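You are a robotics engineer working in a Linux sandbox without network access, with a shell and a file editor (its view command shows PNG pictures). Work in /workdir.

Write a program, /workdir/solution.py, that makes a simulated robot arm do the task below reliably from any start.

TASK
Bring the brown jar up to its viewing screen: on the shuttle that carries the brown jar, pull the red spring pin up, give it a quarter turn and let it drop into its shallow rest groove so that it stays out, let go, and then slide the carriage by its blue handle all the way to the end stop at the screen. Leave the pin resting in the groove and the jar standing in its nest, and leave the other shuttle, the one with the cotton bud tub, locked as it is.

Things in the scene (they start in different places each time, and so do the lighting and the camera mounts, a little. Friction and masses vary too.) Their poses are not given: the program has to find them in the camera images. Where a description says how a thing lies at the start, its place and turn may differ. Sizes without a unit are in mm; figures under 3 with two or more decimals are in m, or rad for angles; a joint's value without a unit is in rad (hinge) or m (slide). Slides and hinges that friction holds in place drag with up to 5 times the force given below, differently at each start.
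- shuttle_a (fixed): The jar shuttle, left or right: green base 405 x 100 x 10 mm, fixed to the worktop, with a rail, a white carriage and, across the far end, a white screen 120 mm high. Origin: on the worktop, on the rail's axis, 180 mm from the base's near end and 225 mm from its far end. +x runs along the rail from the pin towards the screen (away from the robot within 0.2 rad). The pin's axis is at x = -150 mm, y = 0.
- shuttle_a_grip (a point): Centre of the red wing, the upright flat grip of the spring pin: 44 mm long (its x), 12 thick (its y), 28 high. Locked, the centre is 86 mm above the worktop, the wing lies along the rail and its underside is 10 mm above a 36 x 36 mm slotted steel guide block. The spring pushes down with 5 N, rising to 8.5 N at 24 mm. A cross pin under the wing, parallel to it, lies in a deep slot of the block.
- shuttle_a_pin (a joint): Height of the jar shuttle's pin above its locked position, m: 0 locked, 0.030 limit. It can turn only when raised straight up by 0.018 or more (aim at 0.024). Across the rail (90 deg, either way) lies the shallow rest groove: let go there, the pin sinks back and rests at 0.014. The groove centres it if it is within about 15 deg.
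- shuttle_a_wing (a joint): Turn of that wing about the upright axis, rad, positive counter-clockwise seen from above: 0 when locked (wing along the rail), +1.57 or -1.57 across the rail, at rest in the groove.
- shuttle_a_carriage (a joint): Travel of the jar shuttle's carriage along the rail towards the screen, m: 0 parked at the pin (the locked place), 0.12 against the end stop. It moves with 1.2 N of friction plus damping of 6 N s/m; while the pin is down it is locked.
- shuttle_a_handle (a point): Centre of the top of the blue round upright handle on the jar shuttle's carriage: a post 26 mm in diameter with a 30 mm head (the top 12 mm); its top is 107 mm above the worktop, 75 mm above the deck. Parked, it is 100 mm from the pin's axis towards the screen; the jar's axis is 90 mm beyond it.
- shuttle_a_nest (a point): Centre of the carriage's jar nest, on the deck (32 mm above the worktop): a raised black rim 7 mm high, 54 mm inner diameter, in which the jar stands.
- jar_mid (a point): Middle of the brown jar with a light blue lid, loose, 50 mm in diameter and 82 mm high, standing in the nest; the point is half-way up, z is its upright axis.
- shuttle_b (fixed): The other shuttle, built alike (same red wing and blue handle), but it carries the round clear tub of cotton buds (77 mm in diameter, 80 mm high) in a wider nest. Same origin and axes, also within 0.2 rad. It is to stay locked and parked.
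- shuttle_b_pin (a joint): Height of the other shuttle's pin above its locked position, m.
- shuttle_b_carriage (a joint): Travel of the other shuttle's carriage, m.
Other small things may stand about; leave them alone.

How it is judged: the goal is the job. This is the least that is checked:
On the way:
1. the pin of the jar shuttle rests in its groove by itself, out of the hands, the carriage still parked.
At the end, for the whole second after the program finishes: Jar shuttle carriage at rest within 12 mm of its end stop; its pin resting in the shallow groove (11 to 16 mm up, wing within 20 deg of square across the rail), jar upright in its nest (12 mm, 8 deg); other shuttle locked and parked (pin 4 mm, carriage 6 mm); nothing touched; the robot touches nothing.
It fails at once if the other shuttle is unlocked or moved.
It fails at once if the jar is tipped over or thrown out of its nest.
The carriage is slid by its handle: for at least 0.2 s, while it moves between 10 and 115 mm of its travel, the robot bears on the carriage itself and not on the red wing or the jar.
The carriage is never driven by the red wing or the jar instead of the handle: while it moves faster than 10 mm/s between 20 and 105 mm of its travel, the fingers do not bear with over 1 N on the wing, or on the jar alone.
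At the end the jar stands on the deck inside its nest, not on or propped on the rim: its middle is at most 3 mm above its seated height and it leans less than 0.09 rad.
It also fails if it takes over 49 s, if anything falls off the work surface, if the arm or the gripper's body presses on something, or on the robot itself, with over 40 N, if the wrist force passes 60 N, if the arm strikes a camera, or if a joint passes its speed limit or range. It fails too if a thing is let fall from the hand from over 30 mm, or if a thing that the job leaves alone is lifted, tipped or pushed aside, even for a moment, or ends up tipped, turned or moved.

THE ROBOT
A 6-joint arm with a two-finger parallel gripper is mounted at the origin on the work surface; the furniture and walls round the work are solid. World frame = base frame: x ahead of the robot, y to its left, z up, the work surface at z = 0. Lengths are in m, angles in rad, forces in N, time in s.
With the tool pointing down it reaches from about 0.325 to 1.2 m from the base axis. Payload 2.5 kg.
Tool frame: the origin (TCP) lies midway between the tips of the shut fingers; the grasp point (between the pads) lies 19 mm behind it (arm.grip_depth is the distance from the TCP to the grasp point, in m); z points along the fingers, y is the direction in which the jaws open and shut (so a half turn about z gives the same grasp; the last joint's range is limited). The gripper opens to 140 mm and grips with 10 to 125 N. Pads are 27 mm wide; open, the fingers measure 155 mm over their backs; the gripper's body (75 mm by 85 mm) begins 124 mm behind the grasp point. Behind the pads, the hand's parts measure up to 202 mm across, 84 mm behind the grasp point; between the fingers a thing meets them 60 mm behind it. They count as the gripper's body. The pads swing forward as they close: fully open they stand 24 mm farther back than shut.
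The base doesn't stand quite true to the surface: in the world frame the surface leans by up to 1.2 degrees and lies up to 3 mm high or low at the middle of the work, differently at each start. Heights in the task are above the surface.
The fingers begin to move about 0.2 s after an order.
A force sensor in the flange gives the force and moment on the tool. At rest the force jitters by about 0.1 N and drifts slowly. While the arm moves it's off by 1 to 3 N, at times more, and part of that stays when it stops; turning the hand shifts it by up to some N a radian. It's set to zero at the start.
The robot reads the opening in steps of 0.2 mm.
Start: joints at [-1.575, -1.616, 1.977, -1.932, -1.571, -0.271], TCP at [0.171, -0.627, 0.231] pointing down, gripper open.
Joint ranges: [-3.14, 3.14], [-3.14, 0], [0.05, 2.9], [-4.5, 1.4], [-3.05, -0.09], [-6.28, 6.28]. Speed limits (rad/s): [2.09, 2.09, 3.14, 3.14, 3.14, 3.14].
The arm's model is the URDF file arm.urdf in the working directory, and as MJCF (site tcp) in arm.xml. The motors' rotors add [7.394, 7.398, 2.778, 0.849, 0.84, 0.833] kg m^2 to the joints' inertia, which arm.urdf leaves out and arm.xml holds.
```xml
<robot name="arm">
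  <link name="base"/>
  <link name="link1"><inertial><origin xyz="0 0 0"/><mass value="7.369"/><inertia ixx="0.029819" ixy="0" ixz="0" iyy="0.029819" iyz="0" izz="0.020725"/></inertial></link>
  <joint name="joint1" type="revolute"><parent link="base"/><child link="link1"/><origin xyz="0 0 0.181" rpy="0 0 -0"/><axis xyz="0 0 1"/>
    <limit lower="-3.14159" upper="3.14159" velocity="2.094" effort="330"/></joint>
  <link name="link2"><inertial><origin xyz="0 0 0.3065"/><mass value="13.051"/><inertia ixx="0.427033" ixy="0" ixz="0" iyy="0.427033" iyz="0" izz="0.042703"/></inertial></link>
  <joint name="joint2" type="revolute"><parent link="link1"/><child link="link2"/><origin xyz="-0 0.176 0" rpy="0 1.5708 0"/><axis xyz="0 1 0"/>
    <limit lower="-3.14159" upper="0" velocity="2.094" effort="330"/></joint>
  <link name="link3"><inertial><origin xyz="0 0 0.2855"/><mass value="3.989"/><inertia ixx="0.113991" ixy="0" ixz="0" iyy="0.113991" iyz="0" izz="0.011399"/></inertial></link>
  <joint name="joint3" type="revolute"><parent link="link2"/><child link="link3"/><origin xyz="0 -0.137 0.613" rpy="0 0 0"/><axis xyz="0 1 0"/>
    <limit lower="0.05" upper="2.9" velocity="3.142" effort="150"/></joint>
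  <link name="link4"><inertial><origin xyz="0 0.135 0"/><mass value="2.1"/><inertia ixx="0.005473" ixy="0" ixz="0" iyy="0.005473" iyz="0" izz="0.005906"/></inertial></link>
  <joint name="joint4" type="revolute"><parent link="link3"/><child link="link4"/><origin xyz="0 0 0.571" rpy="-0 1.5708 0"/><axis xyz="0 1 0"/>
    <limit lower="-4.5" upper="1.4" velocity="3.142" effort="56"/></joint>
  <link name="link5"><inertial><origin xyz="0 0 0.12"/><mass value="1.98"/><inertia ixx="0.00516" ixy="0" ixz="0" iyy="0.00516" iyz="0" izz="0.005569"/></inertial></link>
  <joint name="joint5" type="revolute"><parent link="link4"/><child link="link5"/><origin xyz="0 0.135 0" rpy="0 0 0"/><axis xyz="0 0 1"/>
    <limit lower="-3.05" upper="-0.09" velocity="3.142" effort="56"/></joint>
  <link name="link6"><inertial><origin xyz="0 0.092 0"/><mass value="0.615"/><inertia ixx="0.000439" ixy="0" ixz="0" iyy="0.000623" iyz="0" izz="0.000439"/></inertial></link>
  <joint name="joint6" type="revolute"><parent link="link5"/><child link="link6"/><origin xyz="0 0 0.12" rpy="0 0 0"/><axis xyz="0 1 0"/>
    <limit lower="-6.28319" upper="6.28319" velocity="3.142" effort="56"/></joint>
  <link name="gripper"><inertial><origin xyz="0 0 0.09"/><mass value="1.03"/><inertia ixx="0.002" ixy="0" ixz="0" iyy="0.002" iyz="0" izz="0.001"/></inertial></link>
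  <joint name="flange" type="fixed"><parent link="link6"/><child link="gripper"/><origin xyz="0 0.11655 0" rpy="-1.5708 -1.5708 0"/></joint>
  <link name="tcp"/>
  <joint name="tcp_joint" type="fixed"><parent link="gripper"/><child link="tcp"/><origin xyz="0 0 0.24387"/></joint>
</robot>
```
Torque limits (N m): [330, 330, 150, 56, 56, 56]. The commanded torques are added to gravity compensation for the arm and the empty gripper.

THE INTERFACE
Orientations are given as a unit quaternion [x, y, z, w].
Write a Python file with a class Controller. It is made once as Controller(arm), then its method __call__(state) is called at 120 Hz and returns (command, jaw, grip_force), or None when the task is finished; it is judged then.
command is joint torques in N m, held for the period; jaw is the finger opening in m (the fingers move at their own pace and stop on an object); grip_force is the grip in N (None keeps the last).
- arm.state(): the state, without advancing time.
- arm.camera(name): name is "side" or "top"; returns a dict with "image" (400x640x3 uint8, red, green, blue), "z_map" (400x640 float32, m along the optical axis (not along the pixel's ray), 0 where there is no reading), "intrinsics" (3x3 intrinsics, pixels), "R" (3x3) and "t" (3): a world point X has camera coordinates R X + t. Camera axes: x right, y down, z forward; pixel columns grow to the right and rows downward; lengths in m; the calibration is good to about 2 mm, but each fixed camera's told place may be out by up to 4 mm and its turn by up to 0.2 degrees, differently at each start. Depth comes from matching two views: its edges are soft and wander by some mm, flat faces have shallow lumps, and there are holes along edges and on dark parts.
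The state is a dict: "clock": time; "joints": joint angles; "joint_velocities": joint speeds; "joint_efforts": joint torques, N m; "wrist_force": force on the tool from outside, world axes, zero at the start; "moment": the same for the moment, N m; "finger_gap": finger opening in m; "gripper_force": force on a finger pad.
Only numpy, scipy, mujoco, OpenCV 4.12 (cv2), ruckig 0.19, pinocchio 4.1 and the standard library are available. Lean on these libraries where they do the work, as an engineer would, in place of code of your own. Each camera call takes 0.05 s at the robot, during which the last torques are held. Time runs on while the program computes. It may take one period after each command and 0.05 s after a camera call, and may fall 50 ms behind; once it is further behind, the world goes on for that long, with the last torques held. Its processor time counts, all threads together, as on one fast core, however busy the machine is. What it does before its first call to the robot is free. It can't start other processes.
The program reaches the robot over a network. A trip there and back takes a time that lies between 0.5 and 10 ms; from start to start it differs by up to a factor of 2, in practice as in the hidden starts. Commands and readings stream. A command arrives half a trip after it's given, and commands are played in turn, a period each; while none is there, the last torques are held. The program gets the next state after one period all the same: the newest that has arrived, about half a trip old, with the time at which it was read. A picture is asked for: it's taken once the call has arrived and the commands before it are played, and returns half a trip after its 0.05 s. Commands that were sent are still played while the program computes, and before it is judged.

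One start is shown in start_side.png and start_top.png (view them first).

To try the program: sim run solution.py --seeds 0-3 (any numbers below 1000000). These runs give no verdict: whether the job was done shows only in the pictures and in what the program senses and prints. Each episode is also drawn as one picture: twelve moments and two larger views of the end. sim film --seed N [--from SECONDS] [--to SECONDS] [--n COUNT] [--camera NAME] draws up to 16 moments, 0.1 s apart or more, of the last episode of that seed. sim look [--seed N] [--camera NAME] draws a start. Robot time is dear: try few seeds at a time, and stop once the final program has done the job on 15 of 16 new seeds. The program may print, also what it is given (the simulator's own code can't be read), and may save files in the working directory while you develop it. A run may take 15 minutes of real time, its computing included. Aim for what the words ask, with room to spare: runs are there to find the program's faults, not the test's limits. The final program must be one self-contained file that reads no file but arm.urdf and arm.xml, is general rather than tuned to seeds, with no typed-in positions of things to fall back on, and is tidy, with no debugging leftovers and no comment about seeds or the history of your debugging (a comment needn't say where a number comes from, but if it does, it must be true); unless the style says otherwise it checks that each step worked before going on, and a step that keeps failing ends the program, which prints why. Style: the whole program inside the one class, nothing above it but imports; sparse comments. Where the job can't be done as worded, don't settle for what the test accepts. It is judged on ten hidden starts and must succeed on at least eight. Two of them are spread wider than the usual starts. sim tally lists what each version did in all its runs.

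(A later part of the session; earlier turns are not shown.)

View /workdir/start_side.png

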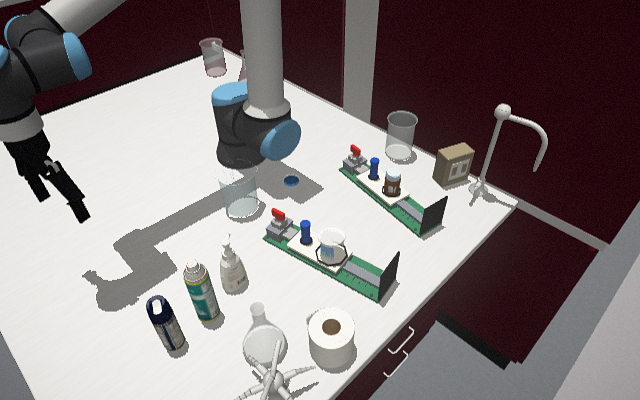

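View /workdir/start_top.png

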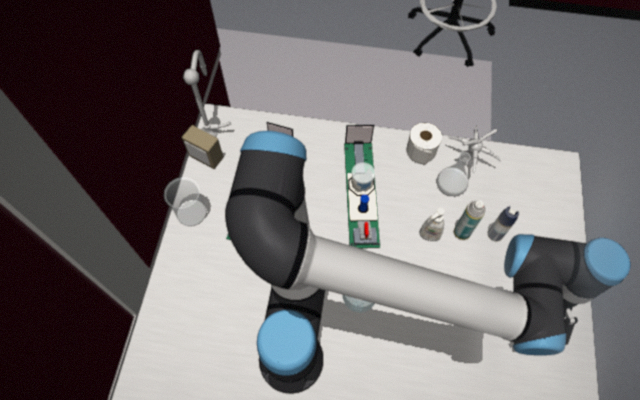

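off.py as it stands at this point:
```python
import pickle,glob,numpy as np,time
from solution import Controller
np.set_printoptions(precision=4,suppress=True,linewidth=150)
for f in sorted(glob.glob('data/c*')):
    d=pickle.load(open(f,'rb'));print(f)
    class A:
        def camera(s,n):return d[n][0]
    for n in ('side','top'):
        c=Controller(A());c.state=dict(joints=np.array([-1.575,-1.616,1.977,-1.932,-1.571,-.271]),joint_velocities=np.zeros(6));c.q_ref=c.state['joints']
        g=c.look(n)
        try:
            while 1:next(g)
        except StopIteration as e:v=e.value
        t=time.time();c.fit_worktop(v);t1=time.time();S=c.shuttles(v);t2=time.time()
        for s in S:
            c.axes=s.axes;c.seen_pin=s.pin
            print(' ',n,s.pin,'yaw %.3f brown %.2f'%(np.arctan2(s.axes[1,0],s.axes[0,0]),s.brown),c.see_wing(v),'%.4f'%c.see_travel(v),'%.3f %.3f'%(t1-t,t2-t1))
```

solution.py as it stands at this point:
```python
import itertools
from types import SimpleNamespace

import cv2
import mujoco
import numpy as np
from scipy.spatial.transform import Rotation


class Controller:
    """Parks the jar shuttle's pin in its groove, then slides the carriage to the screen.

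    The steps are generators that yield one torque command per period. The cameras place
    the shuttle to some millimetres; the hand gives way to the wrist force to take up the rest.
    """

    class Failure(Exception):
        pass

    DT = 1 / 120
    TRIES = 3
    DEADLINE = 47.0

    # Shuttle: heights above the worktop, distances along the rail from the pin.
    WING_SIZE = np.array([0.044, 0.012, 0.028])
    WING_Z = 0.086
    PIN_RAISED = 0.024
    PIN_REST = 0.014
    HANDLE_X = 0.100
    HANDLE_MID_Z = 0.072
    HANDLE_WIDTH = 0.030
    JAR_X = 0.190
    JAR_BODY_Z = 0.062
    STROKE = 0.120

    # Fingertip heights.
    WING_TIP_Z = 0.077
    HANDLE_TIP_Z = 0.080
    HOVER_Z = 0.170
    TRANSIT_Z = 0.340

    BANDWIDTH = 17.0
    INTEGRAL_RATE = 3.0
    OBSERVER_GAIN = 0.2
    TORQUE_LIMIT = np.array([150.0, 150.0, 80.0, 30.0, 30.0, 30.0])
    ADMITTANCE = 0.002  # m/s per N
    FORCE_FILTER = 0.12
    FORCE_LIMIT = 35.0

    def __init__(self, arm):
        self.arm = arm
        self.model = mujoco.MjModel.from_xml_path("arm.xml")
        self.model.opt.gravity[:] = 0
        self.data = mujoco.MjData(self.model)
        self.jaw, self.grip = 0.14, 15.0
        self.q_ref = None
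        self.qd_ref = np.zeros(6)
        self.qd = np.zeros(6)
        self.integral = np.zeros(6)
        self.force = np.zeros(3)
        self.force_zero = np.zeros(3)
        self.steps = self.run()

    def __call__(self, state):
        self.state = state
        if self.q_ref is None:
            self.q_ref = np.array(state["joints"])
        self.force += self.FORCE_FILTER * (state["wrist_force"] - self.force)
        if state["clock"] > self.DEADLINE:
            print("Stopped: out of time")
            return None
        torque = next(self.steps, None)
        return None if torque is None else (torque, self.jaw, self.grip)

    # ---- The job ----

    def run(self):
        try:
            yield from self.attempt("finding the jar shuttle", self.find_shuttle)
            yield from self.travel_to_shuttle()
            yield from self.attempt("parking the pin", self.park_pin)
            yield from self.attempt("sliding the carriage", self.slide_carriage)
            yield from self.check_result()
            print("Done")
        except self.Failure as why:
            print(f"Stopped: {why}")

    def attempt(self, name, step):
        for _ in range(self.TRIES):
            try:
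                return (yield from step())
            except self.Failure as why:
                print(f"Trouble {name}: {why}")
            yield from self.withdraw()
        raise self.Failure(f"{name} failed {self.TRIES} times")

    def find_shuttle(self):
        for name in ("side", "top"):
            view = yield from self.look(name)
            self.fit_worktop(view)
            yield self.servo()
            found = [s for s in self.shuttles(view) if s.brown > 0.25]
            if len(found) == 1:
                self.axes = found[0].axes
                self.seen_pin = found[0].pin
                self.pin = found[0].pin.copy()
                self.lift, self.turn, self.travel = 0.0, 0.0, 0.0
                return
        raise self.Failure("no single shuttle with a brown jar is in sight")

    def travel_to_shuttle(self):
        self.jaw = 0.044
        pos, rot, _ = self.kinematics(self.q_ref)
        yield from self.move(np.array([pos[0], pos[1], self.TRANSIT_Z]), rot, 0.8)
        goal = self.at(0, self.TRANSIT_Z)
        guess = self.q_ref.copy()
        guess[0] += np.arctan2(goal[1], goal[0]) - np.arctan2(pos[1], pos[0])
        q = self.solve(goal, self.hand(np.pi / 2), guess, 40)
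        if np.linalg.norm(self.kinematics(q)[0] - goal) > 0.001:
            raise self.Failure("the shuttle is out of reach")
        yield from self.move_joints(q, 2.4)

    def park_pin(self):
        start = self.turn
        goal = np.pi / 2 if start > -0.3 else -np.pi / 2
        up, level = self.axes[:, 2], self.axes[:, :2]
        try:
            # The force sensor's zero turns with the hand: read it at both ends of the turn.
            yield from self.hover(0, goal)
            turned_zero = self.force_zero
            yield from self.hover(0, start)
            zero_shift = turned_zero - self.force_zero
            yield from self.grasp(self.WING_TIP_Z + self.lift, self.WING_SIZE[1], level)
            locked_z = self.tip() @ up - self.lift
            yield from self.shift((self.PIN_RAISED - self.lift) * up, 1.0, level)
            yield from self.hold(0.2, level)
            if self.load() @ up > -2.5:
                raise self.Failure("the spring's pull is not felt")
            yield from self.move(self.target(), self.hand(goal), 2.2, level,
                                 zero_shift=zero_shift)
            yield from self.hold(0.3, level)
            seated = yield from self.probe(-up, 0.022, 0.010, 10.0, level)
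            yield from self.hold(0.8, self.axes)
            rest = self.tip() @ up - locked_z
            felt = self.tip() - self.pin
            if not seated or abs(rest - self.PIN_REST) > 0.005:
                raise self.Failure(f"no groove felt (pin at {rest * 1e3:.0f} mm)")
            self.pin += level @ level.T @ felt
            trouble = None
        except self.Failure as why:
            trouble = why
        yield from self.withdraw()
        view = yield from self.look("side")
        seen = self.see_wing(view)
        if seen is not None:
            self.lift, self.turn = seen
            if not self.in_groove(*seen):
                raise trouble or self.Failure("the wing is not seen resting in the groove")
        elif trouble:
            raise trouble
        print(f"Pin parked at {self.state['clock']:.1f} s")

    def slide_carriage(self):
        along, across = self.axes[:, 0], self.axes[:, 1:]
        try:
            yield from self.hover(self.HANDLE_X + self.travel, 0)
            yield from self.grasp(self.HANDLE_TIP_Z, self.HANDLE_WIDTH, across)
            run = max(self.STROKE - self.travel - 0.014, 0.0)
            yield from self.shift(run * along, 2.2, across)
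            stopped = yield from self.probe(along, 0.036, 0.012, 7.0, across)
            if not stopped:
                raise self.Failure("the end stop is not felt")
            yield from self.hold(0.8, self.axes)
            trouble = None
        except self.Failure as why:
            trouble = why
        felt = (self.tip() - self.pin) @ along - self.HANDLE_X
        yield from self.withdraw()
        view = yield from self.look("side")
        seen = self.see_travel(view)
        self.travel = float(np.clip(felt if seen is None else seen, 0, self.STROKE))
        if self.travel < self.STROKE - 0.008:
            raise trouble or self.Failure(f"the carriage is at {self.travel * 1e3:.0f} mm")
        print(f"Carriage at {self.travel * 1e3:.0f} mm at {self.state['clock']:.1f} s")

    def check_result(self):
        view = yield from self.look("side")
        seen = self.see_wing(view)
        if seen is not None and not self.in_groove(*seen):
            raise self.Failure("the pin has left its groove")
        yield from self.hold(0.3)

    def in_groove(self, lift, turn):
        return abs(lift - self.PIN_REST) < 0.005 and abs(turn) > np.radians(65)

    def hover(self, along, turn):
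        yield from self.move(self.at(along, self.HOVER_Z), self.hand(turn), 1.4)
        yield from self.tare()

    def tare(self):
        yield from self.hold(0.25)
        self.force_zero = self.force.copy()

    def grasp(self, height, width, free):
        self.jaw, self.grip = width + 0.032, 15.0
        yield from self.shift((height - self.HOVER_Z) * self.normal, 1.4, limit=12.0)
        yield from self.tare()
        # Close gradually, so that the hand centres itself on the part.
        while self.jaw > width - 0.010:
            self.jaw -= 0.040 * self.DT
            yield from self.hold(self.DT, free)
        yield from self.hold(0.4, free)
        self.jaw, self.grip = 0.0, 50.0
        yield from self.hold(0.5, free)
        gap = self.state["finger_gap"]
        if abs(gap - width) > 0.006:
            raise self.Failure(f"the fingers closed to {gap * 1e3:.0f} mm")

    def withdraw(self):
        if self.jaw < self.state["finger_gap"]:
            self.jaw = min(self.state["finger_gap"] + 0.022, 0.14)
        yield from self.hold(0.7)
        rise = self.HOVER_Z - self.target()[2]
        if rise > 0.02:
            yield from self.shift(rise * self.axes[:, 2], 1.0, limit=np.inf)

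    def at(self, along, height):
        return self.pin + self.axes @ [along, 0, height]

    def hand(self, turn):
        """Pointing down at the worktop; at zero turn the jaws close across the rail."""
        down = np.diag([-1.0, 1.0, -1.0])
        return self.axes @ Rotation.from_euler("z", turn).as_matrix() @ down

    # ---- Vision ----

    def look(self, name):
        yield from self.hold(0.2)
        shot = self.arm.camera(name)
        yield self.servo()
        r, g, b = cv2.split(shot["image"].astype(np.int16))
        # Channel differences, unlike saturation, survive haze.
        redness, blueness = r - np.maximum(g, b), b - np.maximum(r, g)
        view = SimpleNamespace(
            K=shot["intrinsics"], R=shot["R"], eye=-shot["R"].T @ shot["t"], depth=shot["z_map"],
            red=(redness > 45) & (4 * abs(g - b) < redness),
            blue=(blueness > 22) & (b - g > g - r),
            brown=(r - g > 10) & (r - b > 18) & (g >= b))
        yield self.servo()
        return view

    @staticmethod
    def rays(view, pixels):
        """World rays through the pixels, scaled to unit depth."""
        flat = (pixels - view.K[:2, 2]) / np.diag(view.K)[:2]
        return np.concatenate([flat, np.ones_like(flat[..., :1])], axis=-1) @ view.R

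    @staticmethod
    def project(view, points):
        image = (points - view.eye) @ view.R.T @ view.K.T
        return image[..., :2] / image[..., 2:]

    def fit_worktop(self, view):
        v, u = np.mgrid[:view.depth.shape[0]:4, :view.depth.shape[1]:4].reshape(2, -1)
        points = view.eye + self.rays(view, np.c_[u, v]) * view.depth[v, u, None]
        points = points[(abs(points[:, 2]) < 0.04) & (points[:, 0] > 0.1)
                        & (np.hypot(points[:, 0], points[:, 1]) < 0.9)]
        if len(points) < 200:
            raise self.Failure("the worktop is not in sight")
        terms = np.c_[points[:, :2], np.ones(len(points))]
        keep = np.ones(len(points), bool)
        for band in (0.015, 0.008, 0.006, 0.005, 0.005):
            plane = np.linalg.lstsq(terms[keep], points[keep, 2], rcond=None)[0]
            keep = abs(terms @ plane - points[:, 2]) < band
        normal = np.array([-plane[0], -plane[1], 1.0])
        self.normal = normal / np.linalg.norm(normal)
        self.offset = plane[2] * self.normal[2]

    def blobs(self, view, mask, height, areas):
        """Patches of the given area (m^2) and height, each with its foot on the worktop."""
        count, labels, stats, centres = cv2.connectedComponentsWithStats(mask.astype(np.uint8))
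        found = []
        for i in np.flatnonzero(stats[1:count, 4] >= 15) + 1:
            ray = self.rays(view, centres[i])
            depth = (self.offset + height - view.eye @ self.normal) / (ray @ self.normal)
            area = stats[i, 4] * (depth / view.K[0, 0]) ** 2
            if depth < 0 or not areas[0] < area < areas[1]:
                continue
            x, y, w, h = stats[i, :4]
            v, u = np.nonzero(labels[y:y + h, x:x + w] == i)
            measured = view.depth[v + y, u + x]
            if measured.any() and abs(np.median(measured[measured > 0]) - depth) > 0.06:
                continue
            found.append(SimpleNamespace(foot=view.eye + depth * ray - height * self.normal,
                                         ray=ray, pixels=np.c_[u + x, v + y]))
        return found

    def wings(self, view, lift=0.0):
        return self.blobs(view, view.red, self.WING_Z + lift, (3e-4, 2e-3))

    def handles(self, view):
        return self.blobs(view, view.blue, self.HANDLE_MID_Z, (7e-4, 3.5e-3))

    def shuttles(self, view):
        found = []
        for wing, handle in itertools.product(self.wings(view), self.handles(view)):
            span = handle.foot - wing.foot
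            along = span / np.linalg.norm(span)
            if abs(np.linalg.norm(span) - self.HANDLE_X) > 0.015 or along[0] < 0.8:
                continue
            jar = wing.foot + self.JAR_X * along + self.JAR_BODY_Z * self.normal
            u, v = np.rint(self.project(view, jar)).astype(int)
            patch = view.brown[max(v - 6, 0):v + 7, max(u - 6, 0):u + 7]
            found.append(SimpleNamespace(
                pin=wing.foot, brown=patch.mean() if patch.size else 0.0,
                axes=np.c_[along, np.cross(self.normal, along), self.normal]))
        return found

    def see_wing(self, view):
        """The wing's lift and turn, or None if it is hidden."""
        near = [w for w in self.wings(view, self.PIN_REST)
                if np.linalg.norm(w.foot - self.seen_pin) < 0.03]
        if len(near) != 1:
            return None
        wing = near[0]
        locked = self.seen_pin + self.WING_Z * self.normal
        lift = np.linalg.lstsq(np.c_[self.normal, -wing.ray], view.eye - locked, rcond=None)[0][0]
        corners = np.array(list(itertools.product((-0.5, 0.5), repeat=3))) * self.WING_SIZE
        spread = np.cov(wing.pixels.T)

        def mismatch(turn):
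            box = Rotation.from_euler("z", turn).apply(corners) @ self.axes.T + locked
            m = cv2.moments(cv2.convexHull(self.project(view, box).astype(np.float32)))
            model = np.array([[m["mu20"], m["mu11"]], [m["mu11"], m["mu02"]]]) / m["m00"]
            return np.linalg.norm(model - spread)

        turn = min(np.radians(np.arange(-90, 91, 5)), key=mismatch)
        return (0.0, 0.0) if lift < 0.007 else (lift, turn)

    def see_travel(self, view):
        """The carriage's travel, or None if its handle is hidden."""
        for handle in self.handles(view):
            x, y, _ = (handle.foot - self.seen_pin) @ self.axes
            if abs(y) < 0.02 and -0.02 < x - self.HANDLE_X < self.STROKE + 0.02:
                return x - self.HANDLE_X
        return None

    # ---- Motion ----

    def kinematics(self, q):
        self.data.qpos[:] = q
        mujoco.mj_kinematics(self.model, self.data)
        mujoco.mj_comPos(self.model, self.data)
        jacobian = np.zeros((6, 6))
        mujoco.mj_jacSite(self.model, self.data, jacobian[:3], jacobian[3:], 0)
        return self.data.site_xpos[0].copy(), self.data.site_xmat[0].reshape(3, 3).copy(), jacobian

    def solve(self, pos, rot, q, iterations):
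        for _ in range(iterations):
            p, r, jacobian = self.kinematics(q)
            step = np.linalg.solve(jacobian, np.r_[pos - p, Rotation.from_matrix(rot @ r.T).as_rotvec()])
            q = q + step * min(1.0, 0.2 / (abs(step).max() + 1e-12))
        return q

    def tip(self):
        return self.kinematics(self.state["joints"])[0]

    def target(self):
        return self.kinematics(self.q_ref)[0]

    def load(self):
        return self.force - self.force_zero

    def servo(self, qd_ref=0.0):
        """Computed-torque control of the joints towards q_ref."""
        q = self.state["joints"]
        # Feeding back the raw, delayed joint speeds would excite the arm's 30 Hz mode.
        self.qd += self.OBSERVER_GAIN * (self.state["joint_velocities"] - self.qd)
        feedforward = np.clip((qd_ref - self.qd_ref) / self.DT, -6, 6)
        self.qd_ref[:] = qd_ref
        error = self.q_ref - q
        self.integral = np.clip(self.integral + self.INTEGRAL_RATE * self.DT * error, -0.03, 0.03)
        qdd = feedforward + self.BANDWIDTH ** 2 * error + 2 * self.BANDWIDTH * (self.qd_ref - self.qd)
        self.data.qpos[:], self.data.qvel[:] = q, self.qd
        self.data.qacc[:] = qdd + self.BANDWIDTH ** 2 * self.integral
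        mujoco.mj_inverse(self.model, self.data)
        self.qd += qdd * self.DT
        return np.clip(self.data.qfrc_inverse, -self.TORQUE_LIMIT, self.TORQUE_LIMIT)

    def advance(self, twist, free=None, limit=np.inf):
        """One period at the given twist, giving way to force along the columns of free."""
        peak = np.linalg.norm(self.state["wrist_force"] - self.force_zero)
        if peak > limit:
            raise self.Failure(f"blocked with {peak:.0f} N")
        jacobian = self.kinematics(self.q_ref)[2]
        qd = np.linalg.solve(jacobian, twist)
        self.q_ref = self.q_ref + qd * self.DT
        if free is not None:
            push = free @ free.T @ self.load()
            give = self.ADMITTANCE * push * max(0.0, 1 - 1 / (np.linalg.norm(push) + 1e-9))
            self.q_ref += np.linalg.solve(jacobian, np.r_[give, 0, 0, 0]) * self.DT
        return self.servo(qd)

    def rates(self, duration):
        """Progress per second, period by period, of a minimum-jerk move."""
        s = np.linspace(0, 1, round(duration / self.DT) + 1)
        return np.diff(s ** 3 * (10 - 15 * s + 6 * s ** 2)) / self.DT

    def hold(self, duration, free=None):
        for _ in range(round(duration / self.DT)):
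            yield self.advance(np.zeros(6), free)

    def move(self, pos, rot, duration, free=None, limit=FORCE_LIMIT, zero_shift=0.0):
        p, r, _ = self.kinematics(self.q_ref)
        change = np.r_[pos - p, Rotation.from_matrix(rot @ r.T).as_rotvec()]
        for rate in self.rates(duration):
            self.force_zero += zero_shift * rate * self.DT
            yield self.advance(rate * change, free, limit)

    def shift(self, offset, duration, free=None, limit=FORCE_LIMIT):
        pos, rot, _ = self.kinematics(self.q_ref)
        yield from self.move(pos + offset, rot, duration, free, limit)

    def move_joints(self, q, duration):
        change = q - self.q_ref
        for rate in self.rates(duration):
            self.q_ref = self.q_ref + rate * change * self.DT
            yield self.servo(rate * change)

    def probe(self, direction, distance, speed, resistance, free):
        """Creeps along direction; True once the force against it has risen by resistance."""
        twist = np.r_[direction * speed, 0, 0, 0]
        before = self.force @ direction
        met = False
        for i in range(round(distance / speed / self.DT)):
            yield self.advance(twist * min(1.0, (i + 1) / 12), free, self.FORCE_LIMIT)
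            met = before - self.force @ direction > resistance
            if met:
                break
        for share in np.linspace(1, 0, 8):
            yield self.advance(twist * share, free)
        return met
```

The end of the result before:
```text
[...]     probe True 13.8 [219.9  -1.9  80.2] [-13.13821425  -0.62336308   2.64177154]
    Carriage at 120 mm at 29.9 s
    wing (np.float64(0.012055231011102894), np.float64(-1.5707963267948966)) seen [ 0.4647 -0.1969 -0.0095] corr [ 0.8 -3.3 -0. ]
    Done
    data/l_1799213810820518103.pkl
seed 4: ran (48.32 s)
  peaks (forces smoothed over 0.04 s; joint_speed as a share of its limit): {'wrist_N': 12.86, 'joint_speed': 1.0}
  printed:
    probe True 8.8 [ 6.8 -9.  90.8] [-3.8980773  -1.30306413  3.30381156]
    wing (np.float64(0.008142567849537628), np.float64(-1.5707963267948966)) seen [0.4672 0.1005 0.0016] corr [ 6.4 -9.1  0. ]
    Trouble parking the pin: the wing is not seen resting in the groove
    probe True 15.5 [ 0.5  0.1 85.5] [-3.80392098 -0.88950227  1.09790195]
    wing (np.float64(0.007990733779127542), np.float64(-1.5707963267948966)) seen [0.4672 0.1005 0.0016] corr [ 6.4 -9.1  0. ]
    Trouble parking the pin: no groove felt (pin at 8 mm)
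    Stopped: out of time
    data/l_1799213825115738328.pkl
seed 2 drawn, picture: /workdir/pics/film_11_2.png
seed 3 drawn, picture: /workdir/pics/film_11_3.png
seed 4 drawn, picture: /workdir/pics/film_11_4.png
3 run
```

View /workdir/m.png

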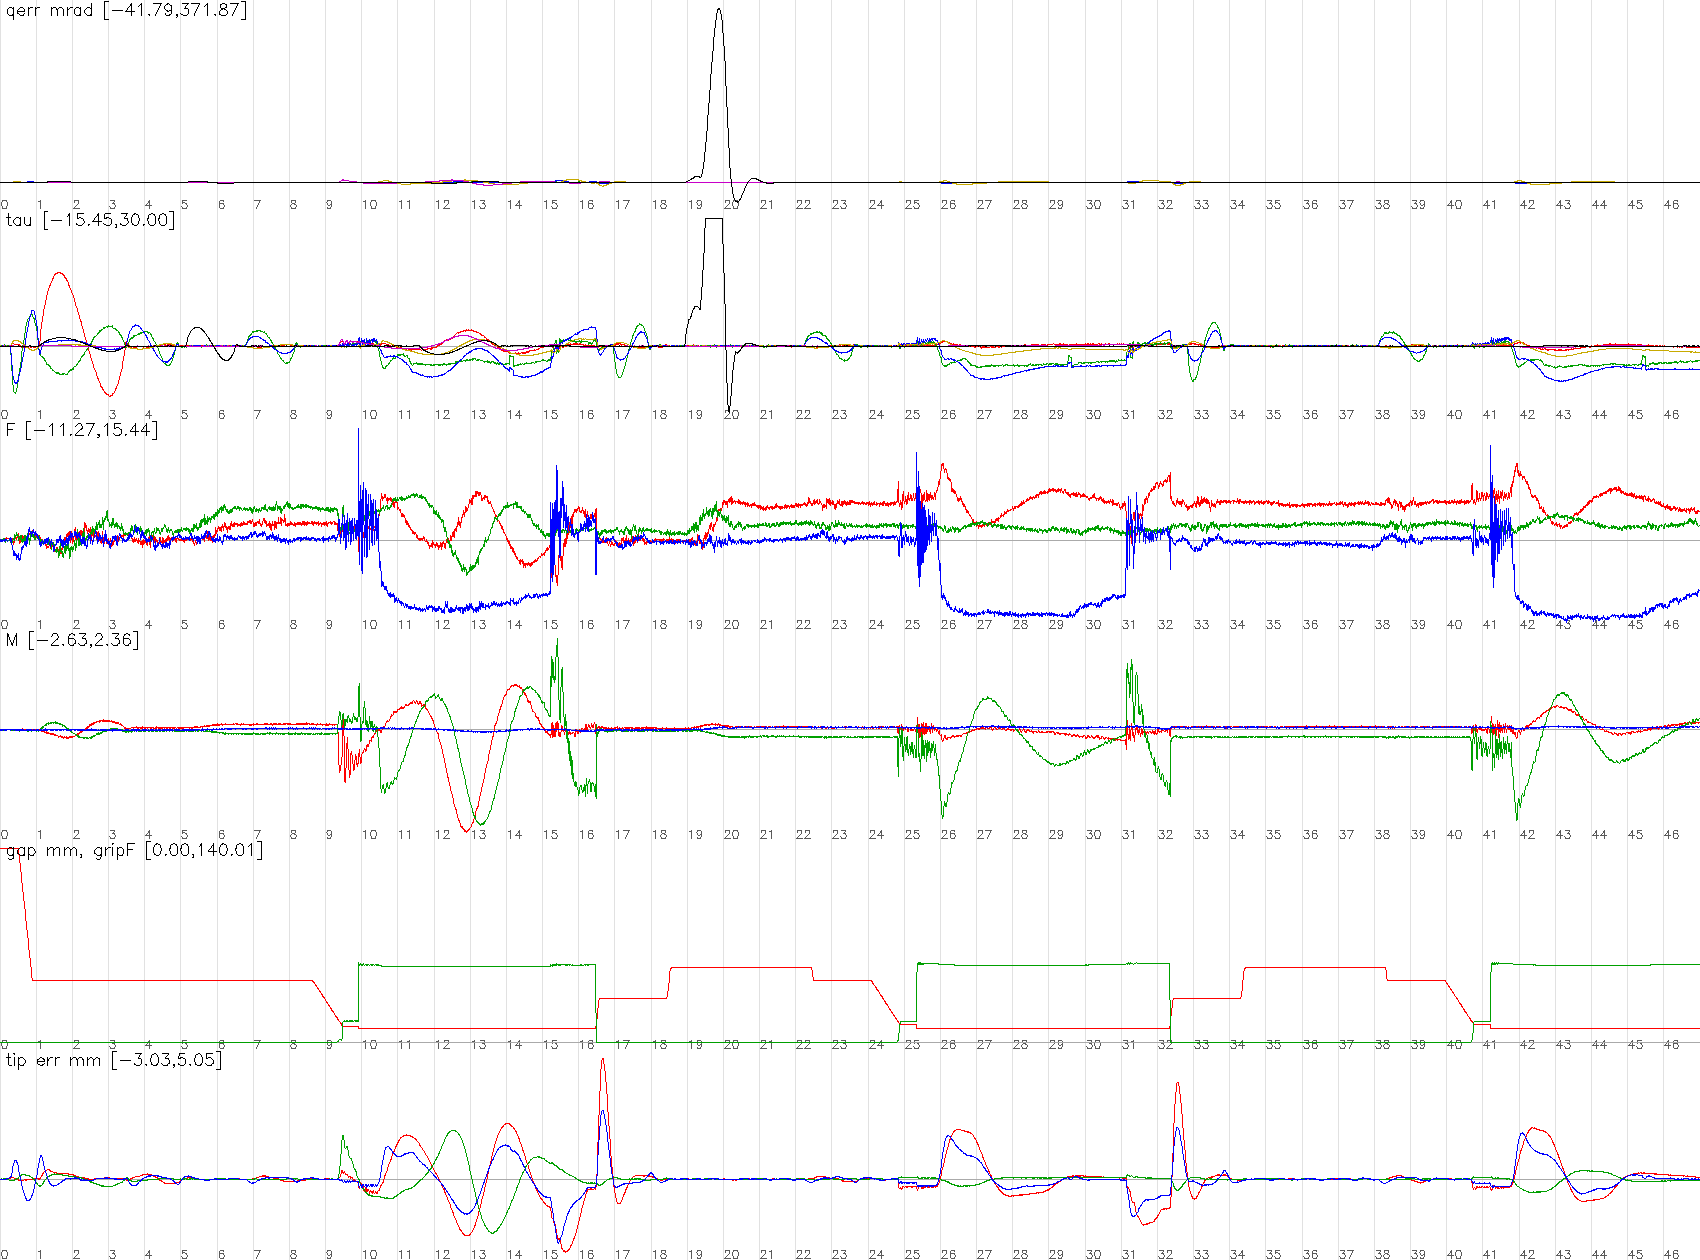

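```bash
cd /workdir; cat > v3.py <<'E'
import pickle,glob,numpy as np,cv2
np.set_printoptions(linewidth=200)
fs=sorted(glob.glob('data/c*'))
c=pickle.load(open(fs[5],'rb'))['side'][0];r,g,b=c['image'].astype(int).transpose(2,0,1)
s=np.s_[170:188,341:358]
print((r-np.maximum(g,b))[s]);print((g-b)[s]);s=np.s_[187:214,362:377];print((b-np.maximum(r,g))[s])
for f in fs:
  c=pickle.load(open(f,'rb'))['side'][0];r,g,b=c['image'].astype(int).transpose(2,0,1)
  R=r-np.maximum(g,b);print(np.histogram(R[130:330,250:420][(4*abs(g-b)<R)[130:330,250:420]],np.arange(20,130,10))[0], np.percentile(R[20:100,400:600],[50,99]))
E
python3 v3.py
```

```text
[[ -3   0  -1  -3  -6  -6  -3  -5  -3  -6  -1   0  -6  -3  -2  -3  -3]
 [ -2  -3  -2  -7   1  14  -1  -7  -4  -2  -2  -3  -4  -2   2  -2  -3]
 [ -3  -2  -7   5  88 115  54   3  -7  -4  -3  -2  -1  -2  -3  -3  -3]
 [ -4  -3  -7  71 174 176 183  92  -1  -8  -4  -4  -3  -2  -3  -2  -5]
 [ -1  -5  -8  47 111 162 173 174  96   3  -8  -6  -5  -4  -3  -4  -3]
 [ -3  -4  -9  54  39 103 157 172 177  99   3 -10  -5  -4  -4  -2  -2]
 [ -2  -4  -6  55  42  37  96 155 173 178 100   4  -8  -4  -3  -3  -2]
 [ -4  -2  -7  54  43  44  36  89 150 172 175 103   8 -11  -4  -3  -3]
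 [ -3  -4  -6  47  45  43  40  36  73 146 172 178 145   9  -7   0  -2]
 [ -4  -2  -2  17  49  44  44  40  39  68 146 175 163  89  -7  -3  -4]
 [ -1  -2  -2  -6  18  38  43  43  47  37  54 140 109  56 -10  -4  -1]
 [ -2  -2  -3  -4  -5  24  53  41  40  42  41  48  50  53  -7  -2  -5]
 [ -2  -1  -4  -4  -5   8  65  46  41  43  43  56  55  42  -9  -5  -4]
 [ -4  -8  -7 -10  -6  -1  62  64  46  42  41  59  53  33 -17  -9  -3]
 [ -2  -9  -8 -11  -7  -9  13  44  39  38  46  50  60  27 -16 -16  -5]
 [ -4  -4  -7 -10  -5  -6  -6   4  -2  14  37  45  25  -1  -7 -12 -17]
 [ -2  -1  -5 -11  -8  -9  -7  -7  -5  -6   7  20  -9 -13  -5 -10 -15]
 [ -3  -5  -7  -7 -11  -6  -7  -8  -7  -6  -6  -5  -7  -5  -4 -11 -16]]
[[  1   1   4   1   2   1   0   0  -1   4   3   2   3   0  -1   4   2]
 [  2   0   2   1   2   0   0   2   2   2   3   0   0  -1   0   1   1]
 [  5   1  -1   3  -1   3  -3   1   3   2   0  -2   0   0  -1   0   1]
 [  2   0   1   3   0   3   3   1   4   1  -1   0   0   0   1   0   2]
 [  1   0  -1   4   4  -1   3   4   0  -2   2  -2  -1   1  -1   1   2]
 [  3   1   3   3   2   1   0   1   7   4  -5   0  -2   1  -3   0   3]
 [  2   2  -1   2   1   2   0   1   3   1   5  -1   0   1  -2   3   3]
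 [ -1   1   4   2   0  -1   3   1   3   1   1   4   3   2   3   4   3]
 [  0   1   4   2  -4  -1  -3   2   2   1   1   2   4   2   3   1   1]
 [  5   3   2   1   1   0  -1   3   4   3   1   1   2   3   1   1   2]
 [  2   2   2   1   3   1  -2  -1   1  -3   2   2   0   1   3   2   3]
 [  2   0   1   4   3  -1   0   3  -2   0  -2   5  -2   2   3   0  -3]
 [  0   0  -4  -5  -1   0   1   0   1   0   3   0   2  -3   0  -1  -1]
 [ -3  -7 -13 -11  -7  -4   0  -1  -1   1   4   4   0   0  -7  -3   0]
 [ -4 -11 -10 -12  -7  -7  -4  -2   0   0   2   3   0  -4 -12  -6   1]
 [ -3  -5 -11 -12  -8  -7  -4   0  -4  -1  -2   4  -8 -12  -9  -8  -5]
 [ -4   1  -7 -14 -10 -11  -6  -5  -4  -2  -4  -5  -8 -14  -9  -7  -1]
 [ -3  -7  -5  -9 -11  -8 -10  -8  -4  -3  -3  -6  -3  -9  -1  -5  -7]]
[[  3  -2  -1  -2  -3   0  -4  -3  -3  -3  -3   0  -1  -2  -1]
 [  1  -2  -1  -5  -6  -5   3  -4  -1  -6  -1  -2  -1  -3  -1]
 [  0  -1  -3  -5   9  15  33  33  36  11   3  -5  -1  -2  -2]
 [ -3  -4  -6  10  64 111 107 106 107  88  37   7  -6  -3   1]
 [ -2  -4  -6  92 108 103 103 100 103 105 109  62  -1  -3  -2]
 [ -3   0  -4 112 104 101  99 103 101 100 105 112  20  -6  -2]
 [-30  -4   2 102 106 103 103 103 102 103 103 107  34  -6  -2]
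 [-33 -29   5  63  99 103 103 101 101 103 106 102  19  -7  -3]
 [-29 -32 -11  28  66  89  96  94  98  93  93  60  -6  -4  -3]
 [-31 -32 -31  31  31  28  52  57  73  45  32  25  -6  -2  -2]
 [-22 -31 -16  26  28  33  33  36  35  34  31  11  -6   0  -2]
 [ -2 -21 -18  28  31  35  35  37  39  35  29  -3  -4  -3  -3]
 [  8 -11  -6  29  31  36  35  36  35  37  27  -3  -3  -4  -2]
 [  7  -5  15  25  30  36  36  34  35  34  33  -1   1  -3  -1]
 [  4   1  27  29  37  36  37  37  30  35  29  -1   1  -3   1]
 [  1  -1  28  29  35  35  35  35  33  38  27   0   1   2  -1]
 [  2  -1  28  31  35  34  34  33  36  34  18   0   1   3   2]
 [  2   1  30  32  33  34  38  34  36  34  10   1   2   3   2]
 [  2   2  30  32  37  32  36  35  37  33   8   3   2   3   3]
 [  0   2  25  34  34  39  36  32  35  33   5   1   3   2   2]
 [ -1   2  28  30  36  37  35  40  34  34   0   4   2   1   0]
 [ -1   0  29  33  32  35  35  34  33  19  -3   0   1   2   1]
 [  0  -2  29  35  33  33  35  37  39  14  -2   1   3   2   2]
 [  0  -4   9  28  38  36  37  33  28   1   0  -6   2   3   2]
 [ -1  -2   0  17  26  27  29  28   7   0  -1  -9 -11   0   3]
 [  3  -1  -5  -2   1   6   4  -5   2  -2  -8 -11 -11 -11   2]
 [  3   2  -2   1   1 -11  -9  -7  -7  -7  -9  -9  -9 -10   1]]
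[120  74   7   7   4   2   1   7  13  11] [26. 34.]
[69 14  6 10  9  8 11 68 30  6] [22. 29.]
[157  33  11   8   3   9  33  59  18   4] [24. 31.]
[273  19   6  11  12  49  51   9   4   4] [19. 27.]
[312  18  10  15  10  27  42  18   5   3] [20. 27.]
[17 23 56 30 10  2  4 11  5  3] [16. 23.]
```

```bash
cd /workdir; python3 - <<'E'
s=open('solution.py').read()
def rep(a,b,n=1):
    global s
    assert s.count(a)==n,a
    s=s.replace(a,b)
a=s.index('        r, g, b = cv2.split');b=s.index('    @staticmethod\n    def rays')
s=s[:a]+'''        red, blue, brown = self.colour_masks(shot["image"])
        yield self.servo()
        return SimpleNamespace(K=shot["intrinsics"], R=shot["R"], eye=-shot["R"].T @ shot["t"],
                               depth=shot["z_map"], red=red, blue=blue, brown=brown)

    def colour_masks(self, image):
        r, g, b = cv2.split(image.astype(np.int16))
        redness, blueness = r - np.maximum(g, b), b - np.maximum(r, g)
        # Differences in linear light, unlike saturation, are not washed out by haze.
        lr, lg, lb = cv2.split(cv2.LUT(image, self.LINEAR))
        red = (redness > 18) & (lr - np.maximum(lg, lb) > 0.032) & (3 * abs(g - b) < redness)
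        blue = (blueness > 18) & (lb - lg > 0.018) & (b - g > g - r)
        brown = (r - g > 8) & (r - b > 14) & (g >= b) & (g < 130)
        return red, blue, brown

'''+s[b:]
rep("    BANDWIDTH = 17.0\n","    LINEAR = np.linspace(0, 1, 256, dtype=np.float32) ** 2.2\n\n    BANDWIDTH = 17.0\n")
rep("INTEGRAL_RATE = 3.0","INTEGRAL_RATE = 2.0")
rep("ADMITTANCE = 0.002","ADMITTANCE = 0.004")
rep("HANDLE_MID_Z = 0.072","HANDLE_MID_Z = 0.074")
rep("s.brown > 0.25","s.brown > 0.2")
rep('''        start = self.turn
        goal = np.pi / 2 if start > -0.3 else -np.pi / 2
''','')
rep("self.hover(0, goal)","self.hover(0, self.QUARTER)")
rep("self.hover(0, start)","self.hover(0, self.turn)")
rep("self.hand(goal)","self.hand(self.QUARTER)")
rep("self.hand(np.pi / 2)","self.hand(self.QUARTER)")
rep("    PIN_REST = 0.014\n","    PIN_REST = 0.014\n    QUARTER = np.pi / 2\n")
rep("np.arange(-90, 91, 5)","np.arange(-30, 121, 5)")
rep("        return (0.0, 0.0) if lift < 0.007 else (lift, turn)\n","""        if turn < 0.5 and lift < self.PIN_REST / 2:
            return 0.0, 0.0
        return float(np.clip(lift, self.PIN_REST, self.PIN_RAISED)), turn
""")
rep("abs(lift - self.PIN_REST) < 0.005 and abs(turn) > np.radians(65)","lift < self.PIN_REST + 0.006 and abs(turn - self.QUARTER) < np.radians(21)")
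rep('''            yield from self.hover(0, self.QUARTER)''','''            yield from self.hover(0, self.QUARTER)''')
rep('''        yield from self.move(self.at(along, self.HOVER_Z), self.hand(turn), 1.4)
''','''        pos, rot, _ = self.kinematics(self.q_ref)
        goal, hand = self.at(along, self.HOVER_Z), self.hand(turn)
        duration = max(0.3, 0.95 * Rotation.from_matrix(hand @ rot.T).magnitude(),
                       3.2 * np.sqrt(np.linalg.norm(goal - pos)))
        yield from self.move(goal, hand, duration)
''')
rep('''            yield from self.withdraw()
        raise self.Failure(f"{name}''','''        raise self.Failure(f"{name}''')
open('solution.py','w').write(s)
E
python3 off.py; for s in $(seq 10 49); do sim look --seed $s >/dev/null; done
cat > v4.py <<'E'
import cv2,numpy as np
from solution import Controller
c=Controller(None);T=[]
for s in range(10,50):
    I=cv2.imread(f'pics/look_{s}.png');r,b,br=c.colour_masks(I[...,::-1].copy())
    o=(I*.6).astype('u1');o[br]=(0,220,255);o[r]=(0,0,255);o[b]=(255,60,0);T.append(o[110:310,230:490])
cv2.imwrite('m.png',np.vstack([np.hstack(T[i:i+8]) for i in range(0,40,8)]))
E
python3 v4.py
```

View /workdir/m.png

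```text
data/c_1799213399110714556.pkl
Traceback (most recent call last):
  File "/workdir/off.py", line 12, in <module>
    while 1:next(g)
            ~~~~^^^
  File "/workdir/solution.py", line 242, in look
    yield from self.hold(0.2)
  File "/workdir/solution.py", line 421, in hold
    yield self.advance(np.zeros(6), free)
          ~~~~~~~~~~~~^^^^^^^^^^^^^^^^^^^
  File "/workdir/solution.py", line 402, in advance
    peak = np.linalg.norm(self.state["wrist_force"] - self.force_zero)
                          ~~~~~~~~~~^^^^^^^^^^^^^^^
KeyError: 'wrist_force'
[ WARN:0@0.568] global loadsave.cpp:275 findDecoder imread_('pics/look_47.png'): can't open/read file: check file path/integrity
Traceback (most recent call last):
  File "/workdir/v4.py", line 5, in <module>
    I=cv2.imread(f'pics/look_{s}.png');r,b,br=c.colour_masks(I[...,::-1].copy())
                                                             ~^^^^^^^^^^
TypeError: 'NoneType' object is not subscriptable
```

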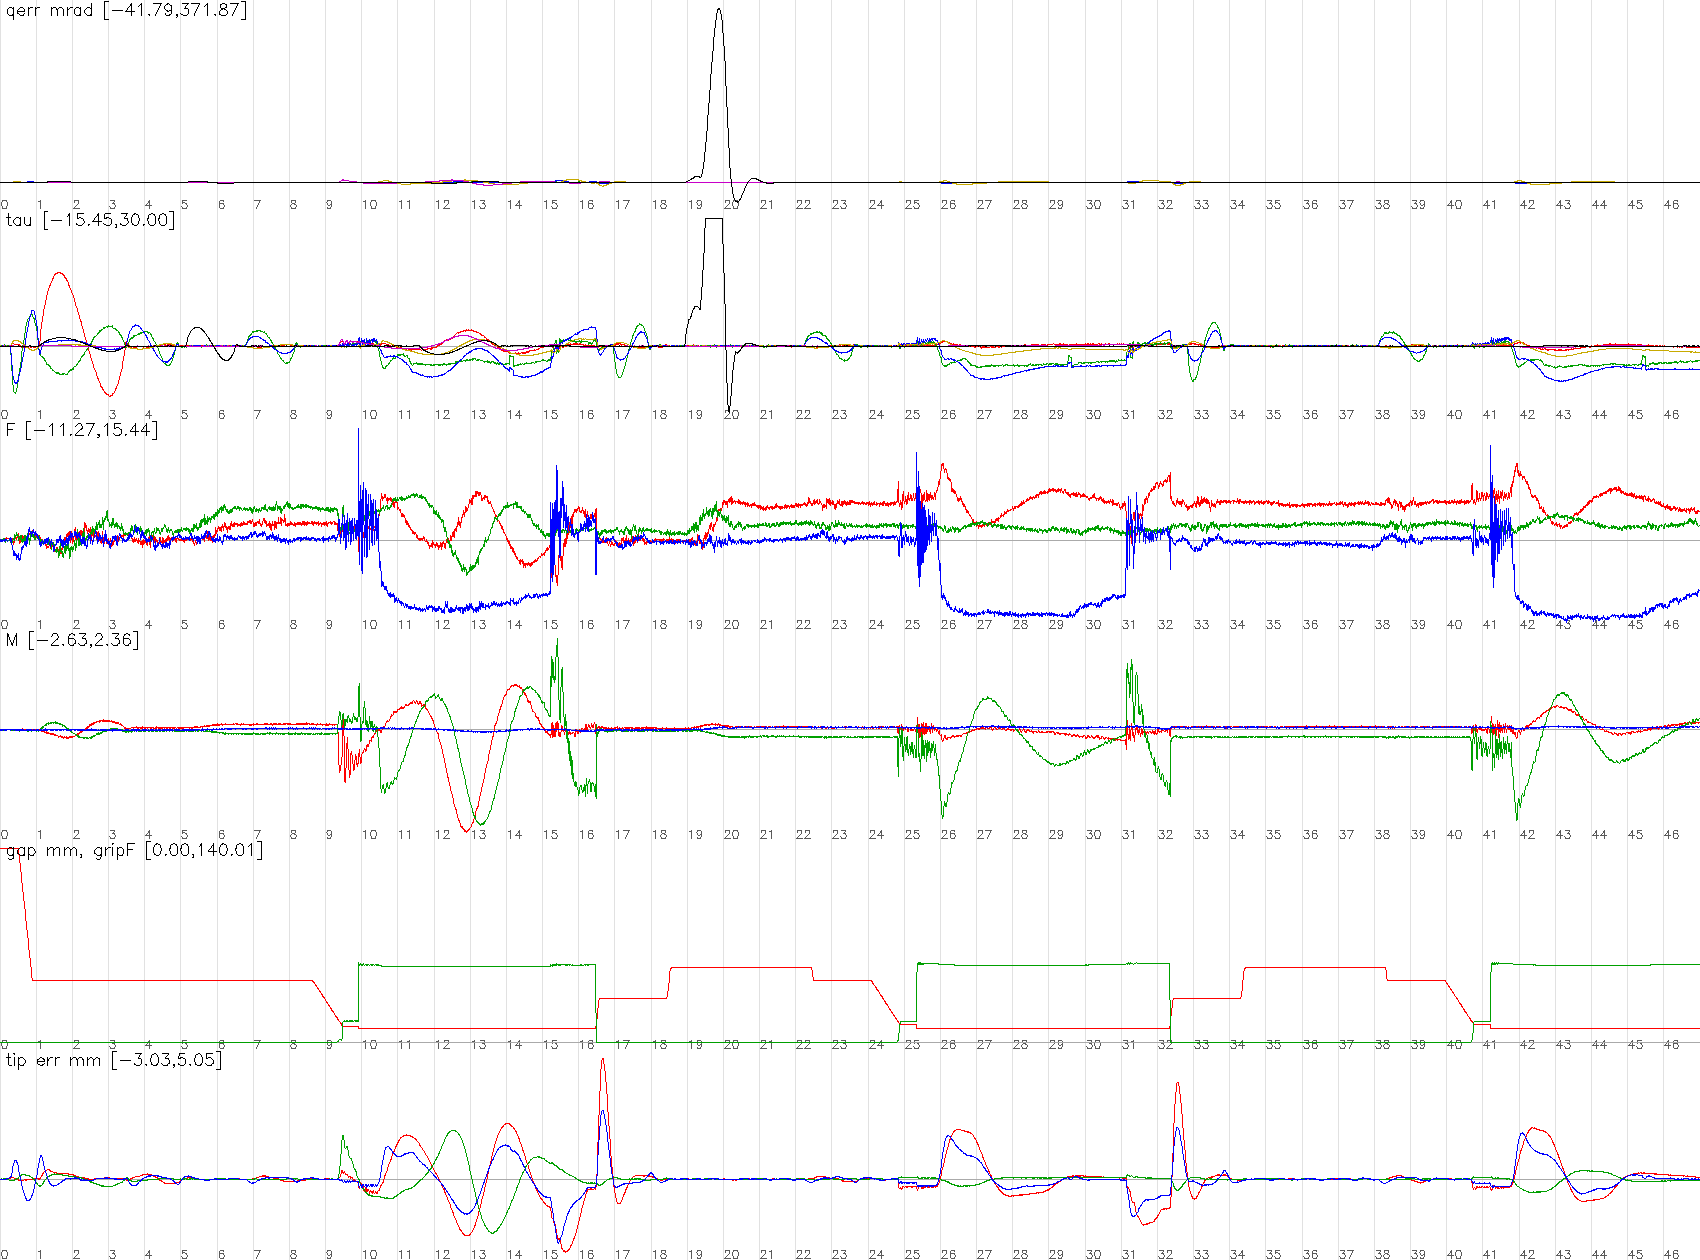

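```bash
cd /workdir; sim look --seed 47; ls pics | wc -l; sed -i 's/joint_velocities=np.zeros(6)/joint_velocities=np.zeros(6),wrist_force=np.zeros(3)/' off.py; python3 off.py; sed -i "s/I=cv2.imread(f'pics\/look_{s}.png');/I=cv2.imread(f'pics\/look_{s}.png');I=cv2.imread('pics\/look_4.png') if I is None else I;/" v4.py; python3 v4.py
```

View /workdir/m.png

```text
picture: /workdir/pics/look_47.png
52
data/c_1799213399110714556.pkl
  side [ 0.4819  0.1941 -0.0078] yaw 0.296 brown 0.00 (0.0, 0.0) -0.0001 0.012 0.006
  side [ 0.4585 -0.1221 -0.0068] yaw 0.185 brown 0.48 (0.0, 0.0) 0.0005 0.012 0.006
  top [ 0.4627 -0.1194 -0.0077] yaw 0.176 brown 0.38 (0.0, 0.0) -0.0011 0.001 0.002
data/c_1799213400028422792.pkl
  side [0.4245 0.089  0.0052] yaw -0.188 brown 0.68 (0.0, 0.0) -0.0010 0.003 0.005
  side [ 0.465  -0.1796  0.0015] yaw 0.018 brown 0.00 (0.0, 0.0) -0.0004 0.003 0.005
  top [ 0.4628 -0.1824  0.0134] yaw 0.014 brown 0.00 (0.0, 0.0) -0.0006 0.001 0.002
data/c_1799213468903616126.pkl
  side [0.3611 0.263  0.0041] yaw -0.152 brown 0.56 (0.0, 0.0) -0.0002 0.002 0.002
  side [ 0.4579 -0.1528 -0.0025] yaw 0.162 brown 0.00 (0.0, 0.0) -0.0015 0.002 0.002
  top [ 0.4553 -0.152   0.0025] yaw 0.147 brown 0.00 (0.0, 0.0) 0.0005 0.002 0.002
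data/c_1799213469002946517.pkl
  side [ 0.4596  0.2869 -0.0081] yaw -0.226 brown 0.00 (0.0, 0.0) -0.0007 0.002 0.001
  side [ 0.4661 -0.1978 -0.0094] yaw 0.043 brown 0.49 (0.0, 0.0) -0.0003 0.002 0.001
  top [ 0.4687 -0.2031 -0.0085] yaw 0.034 brown 0.41 (0.0, 0.0) 0.0013 0.002 0.001
data/c_1799213469364676655.pkl
  side [0.4333 0.2963 0.0091] yaw -0.103 brown 0.07 (0.0, 0.0) -0.0011 0.002 0.001
  side [ 0.4439 -0.155   0.    ] yaw -0.078 brown 0.50 (0.0, 0.0) -0.0000 0.002 0.001
  top [ 0.4429 -0.1537 -0.0025] yaw -0.091 brown 0.43 (0.0, 0.0) 0.0021 0.001 0.001
data/c_1799213469748682900.pkl
  side [0.4712 0.0952 0.0012] yaw -0.159 brown 0.48 (0.0, 0.0) -0.0008 0.002 0.002
  side [ 0.4684 -0.0751  0.0017] yaw -0.224 brown 0.00 (0.0, 0.0) -0.0006 0.002 0.002
  top [ 0.4636 -0.0747  0.0104] yaw -0.236 brown 0.00 (0.0, 0.0) -0.0004 0.002 0.001
[ WARN:0@0.652] global loadsave.cpp:275 findDecoder imread_('pics/look_48.png'): can't open/read file: check file path/integrity
[ WARN:0@0.664] global loadsave.cpp:275 findDecoder imread_('pics/look_49.png'): can't open/read file: check file path/integrity
```

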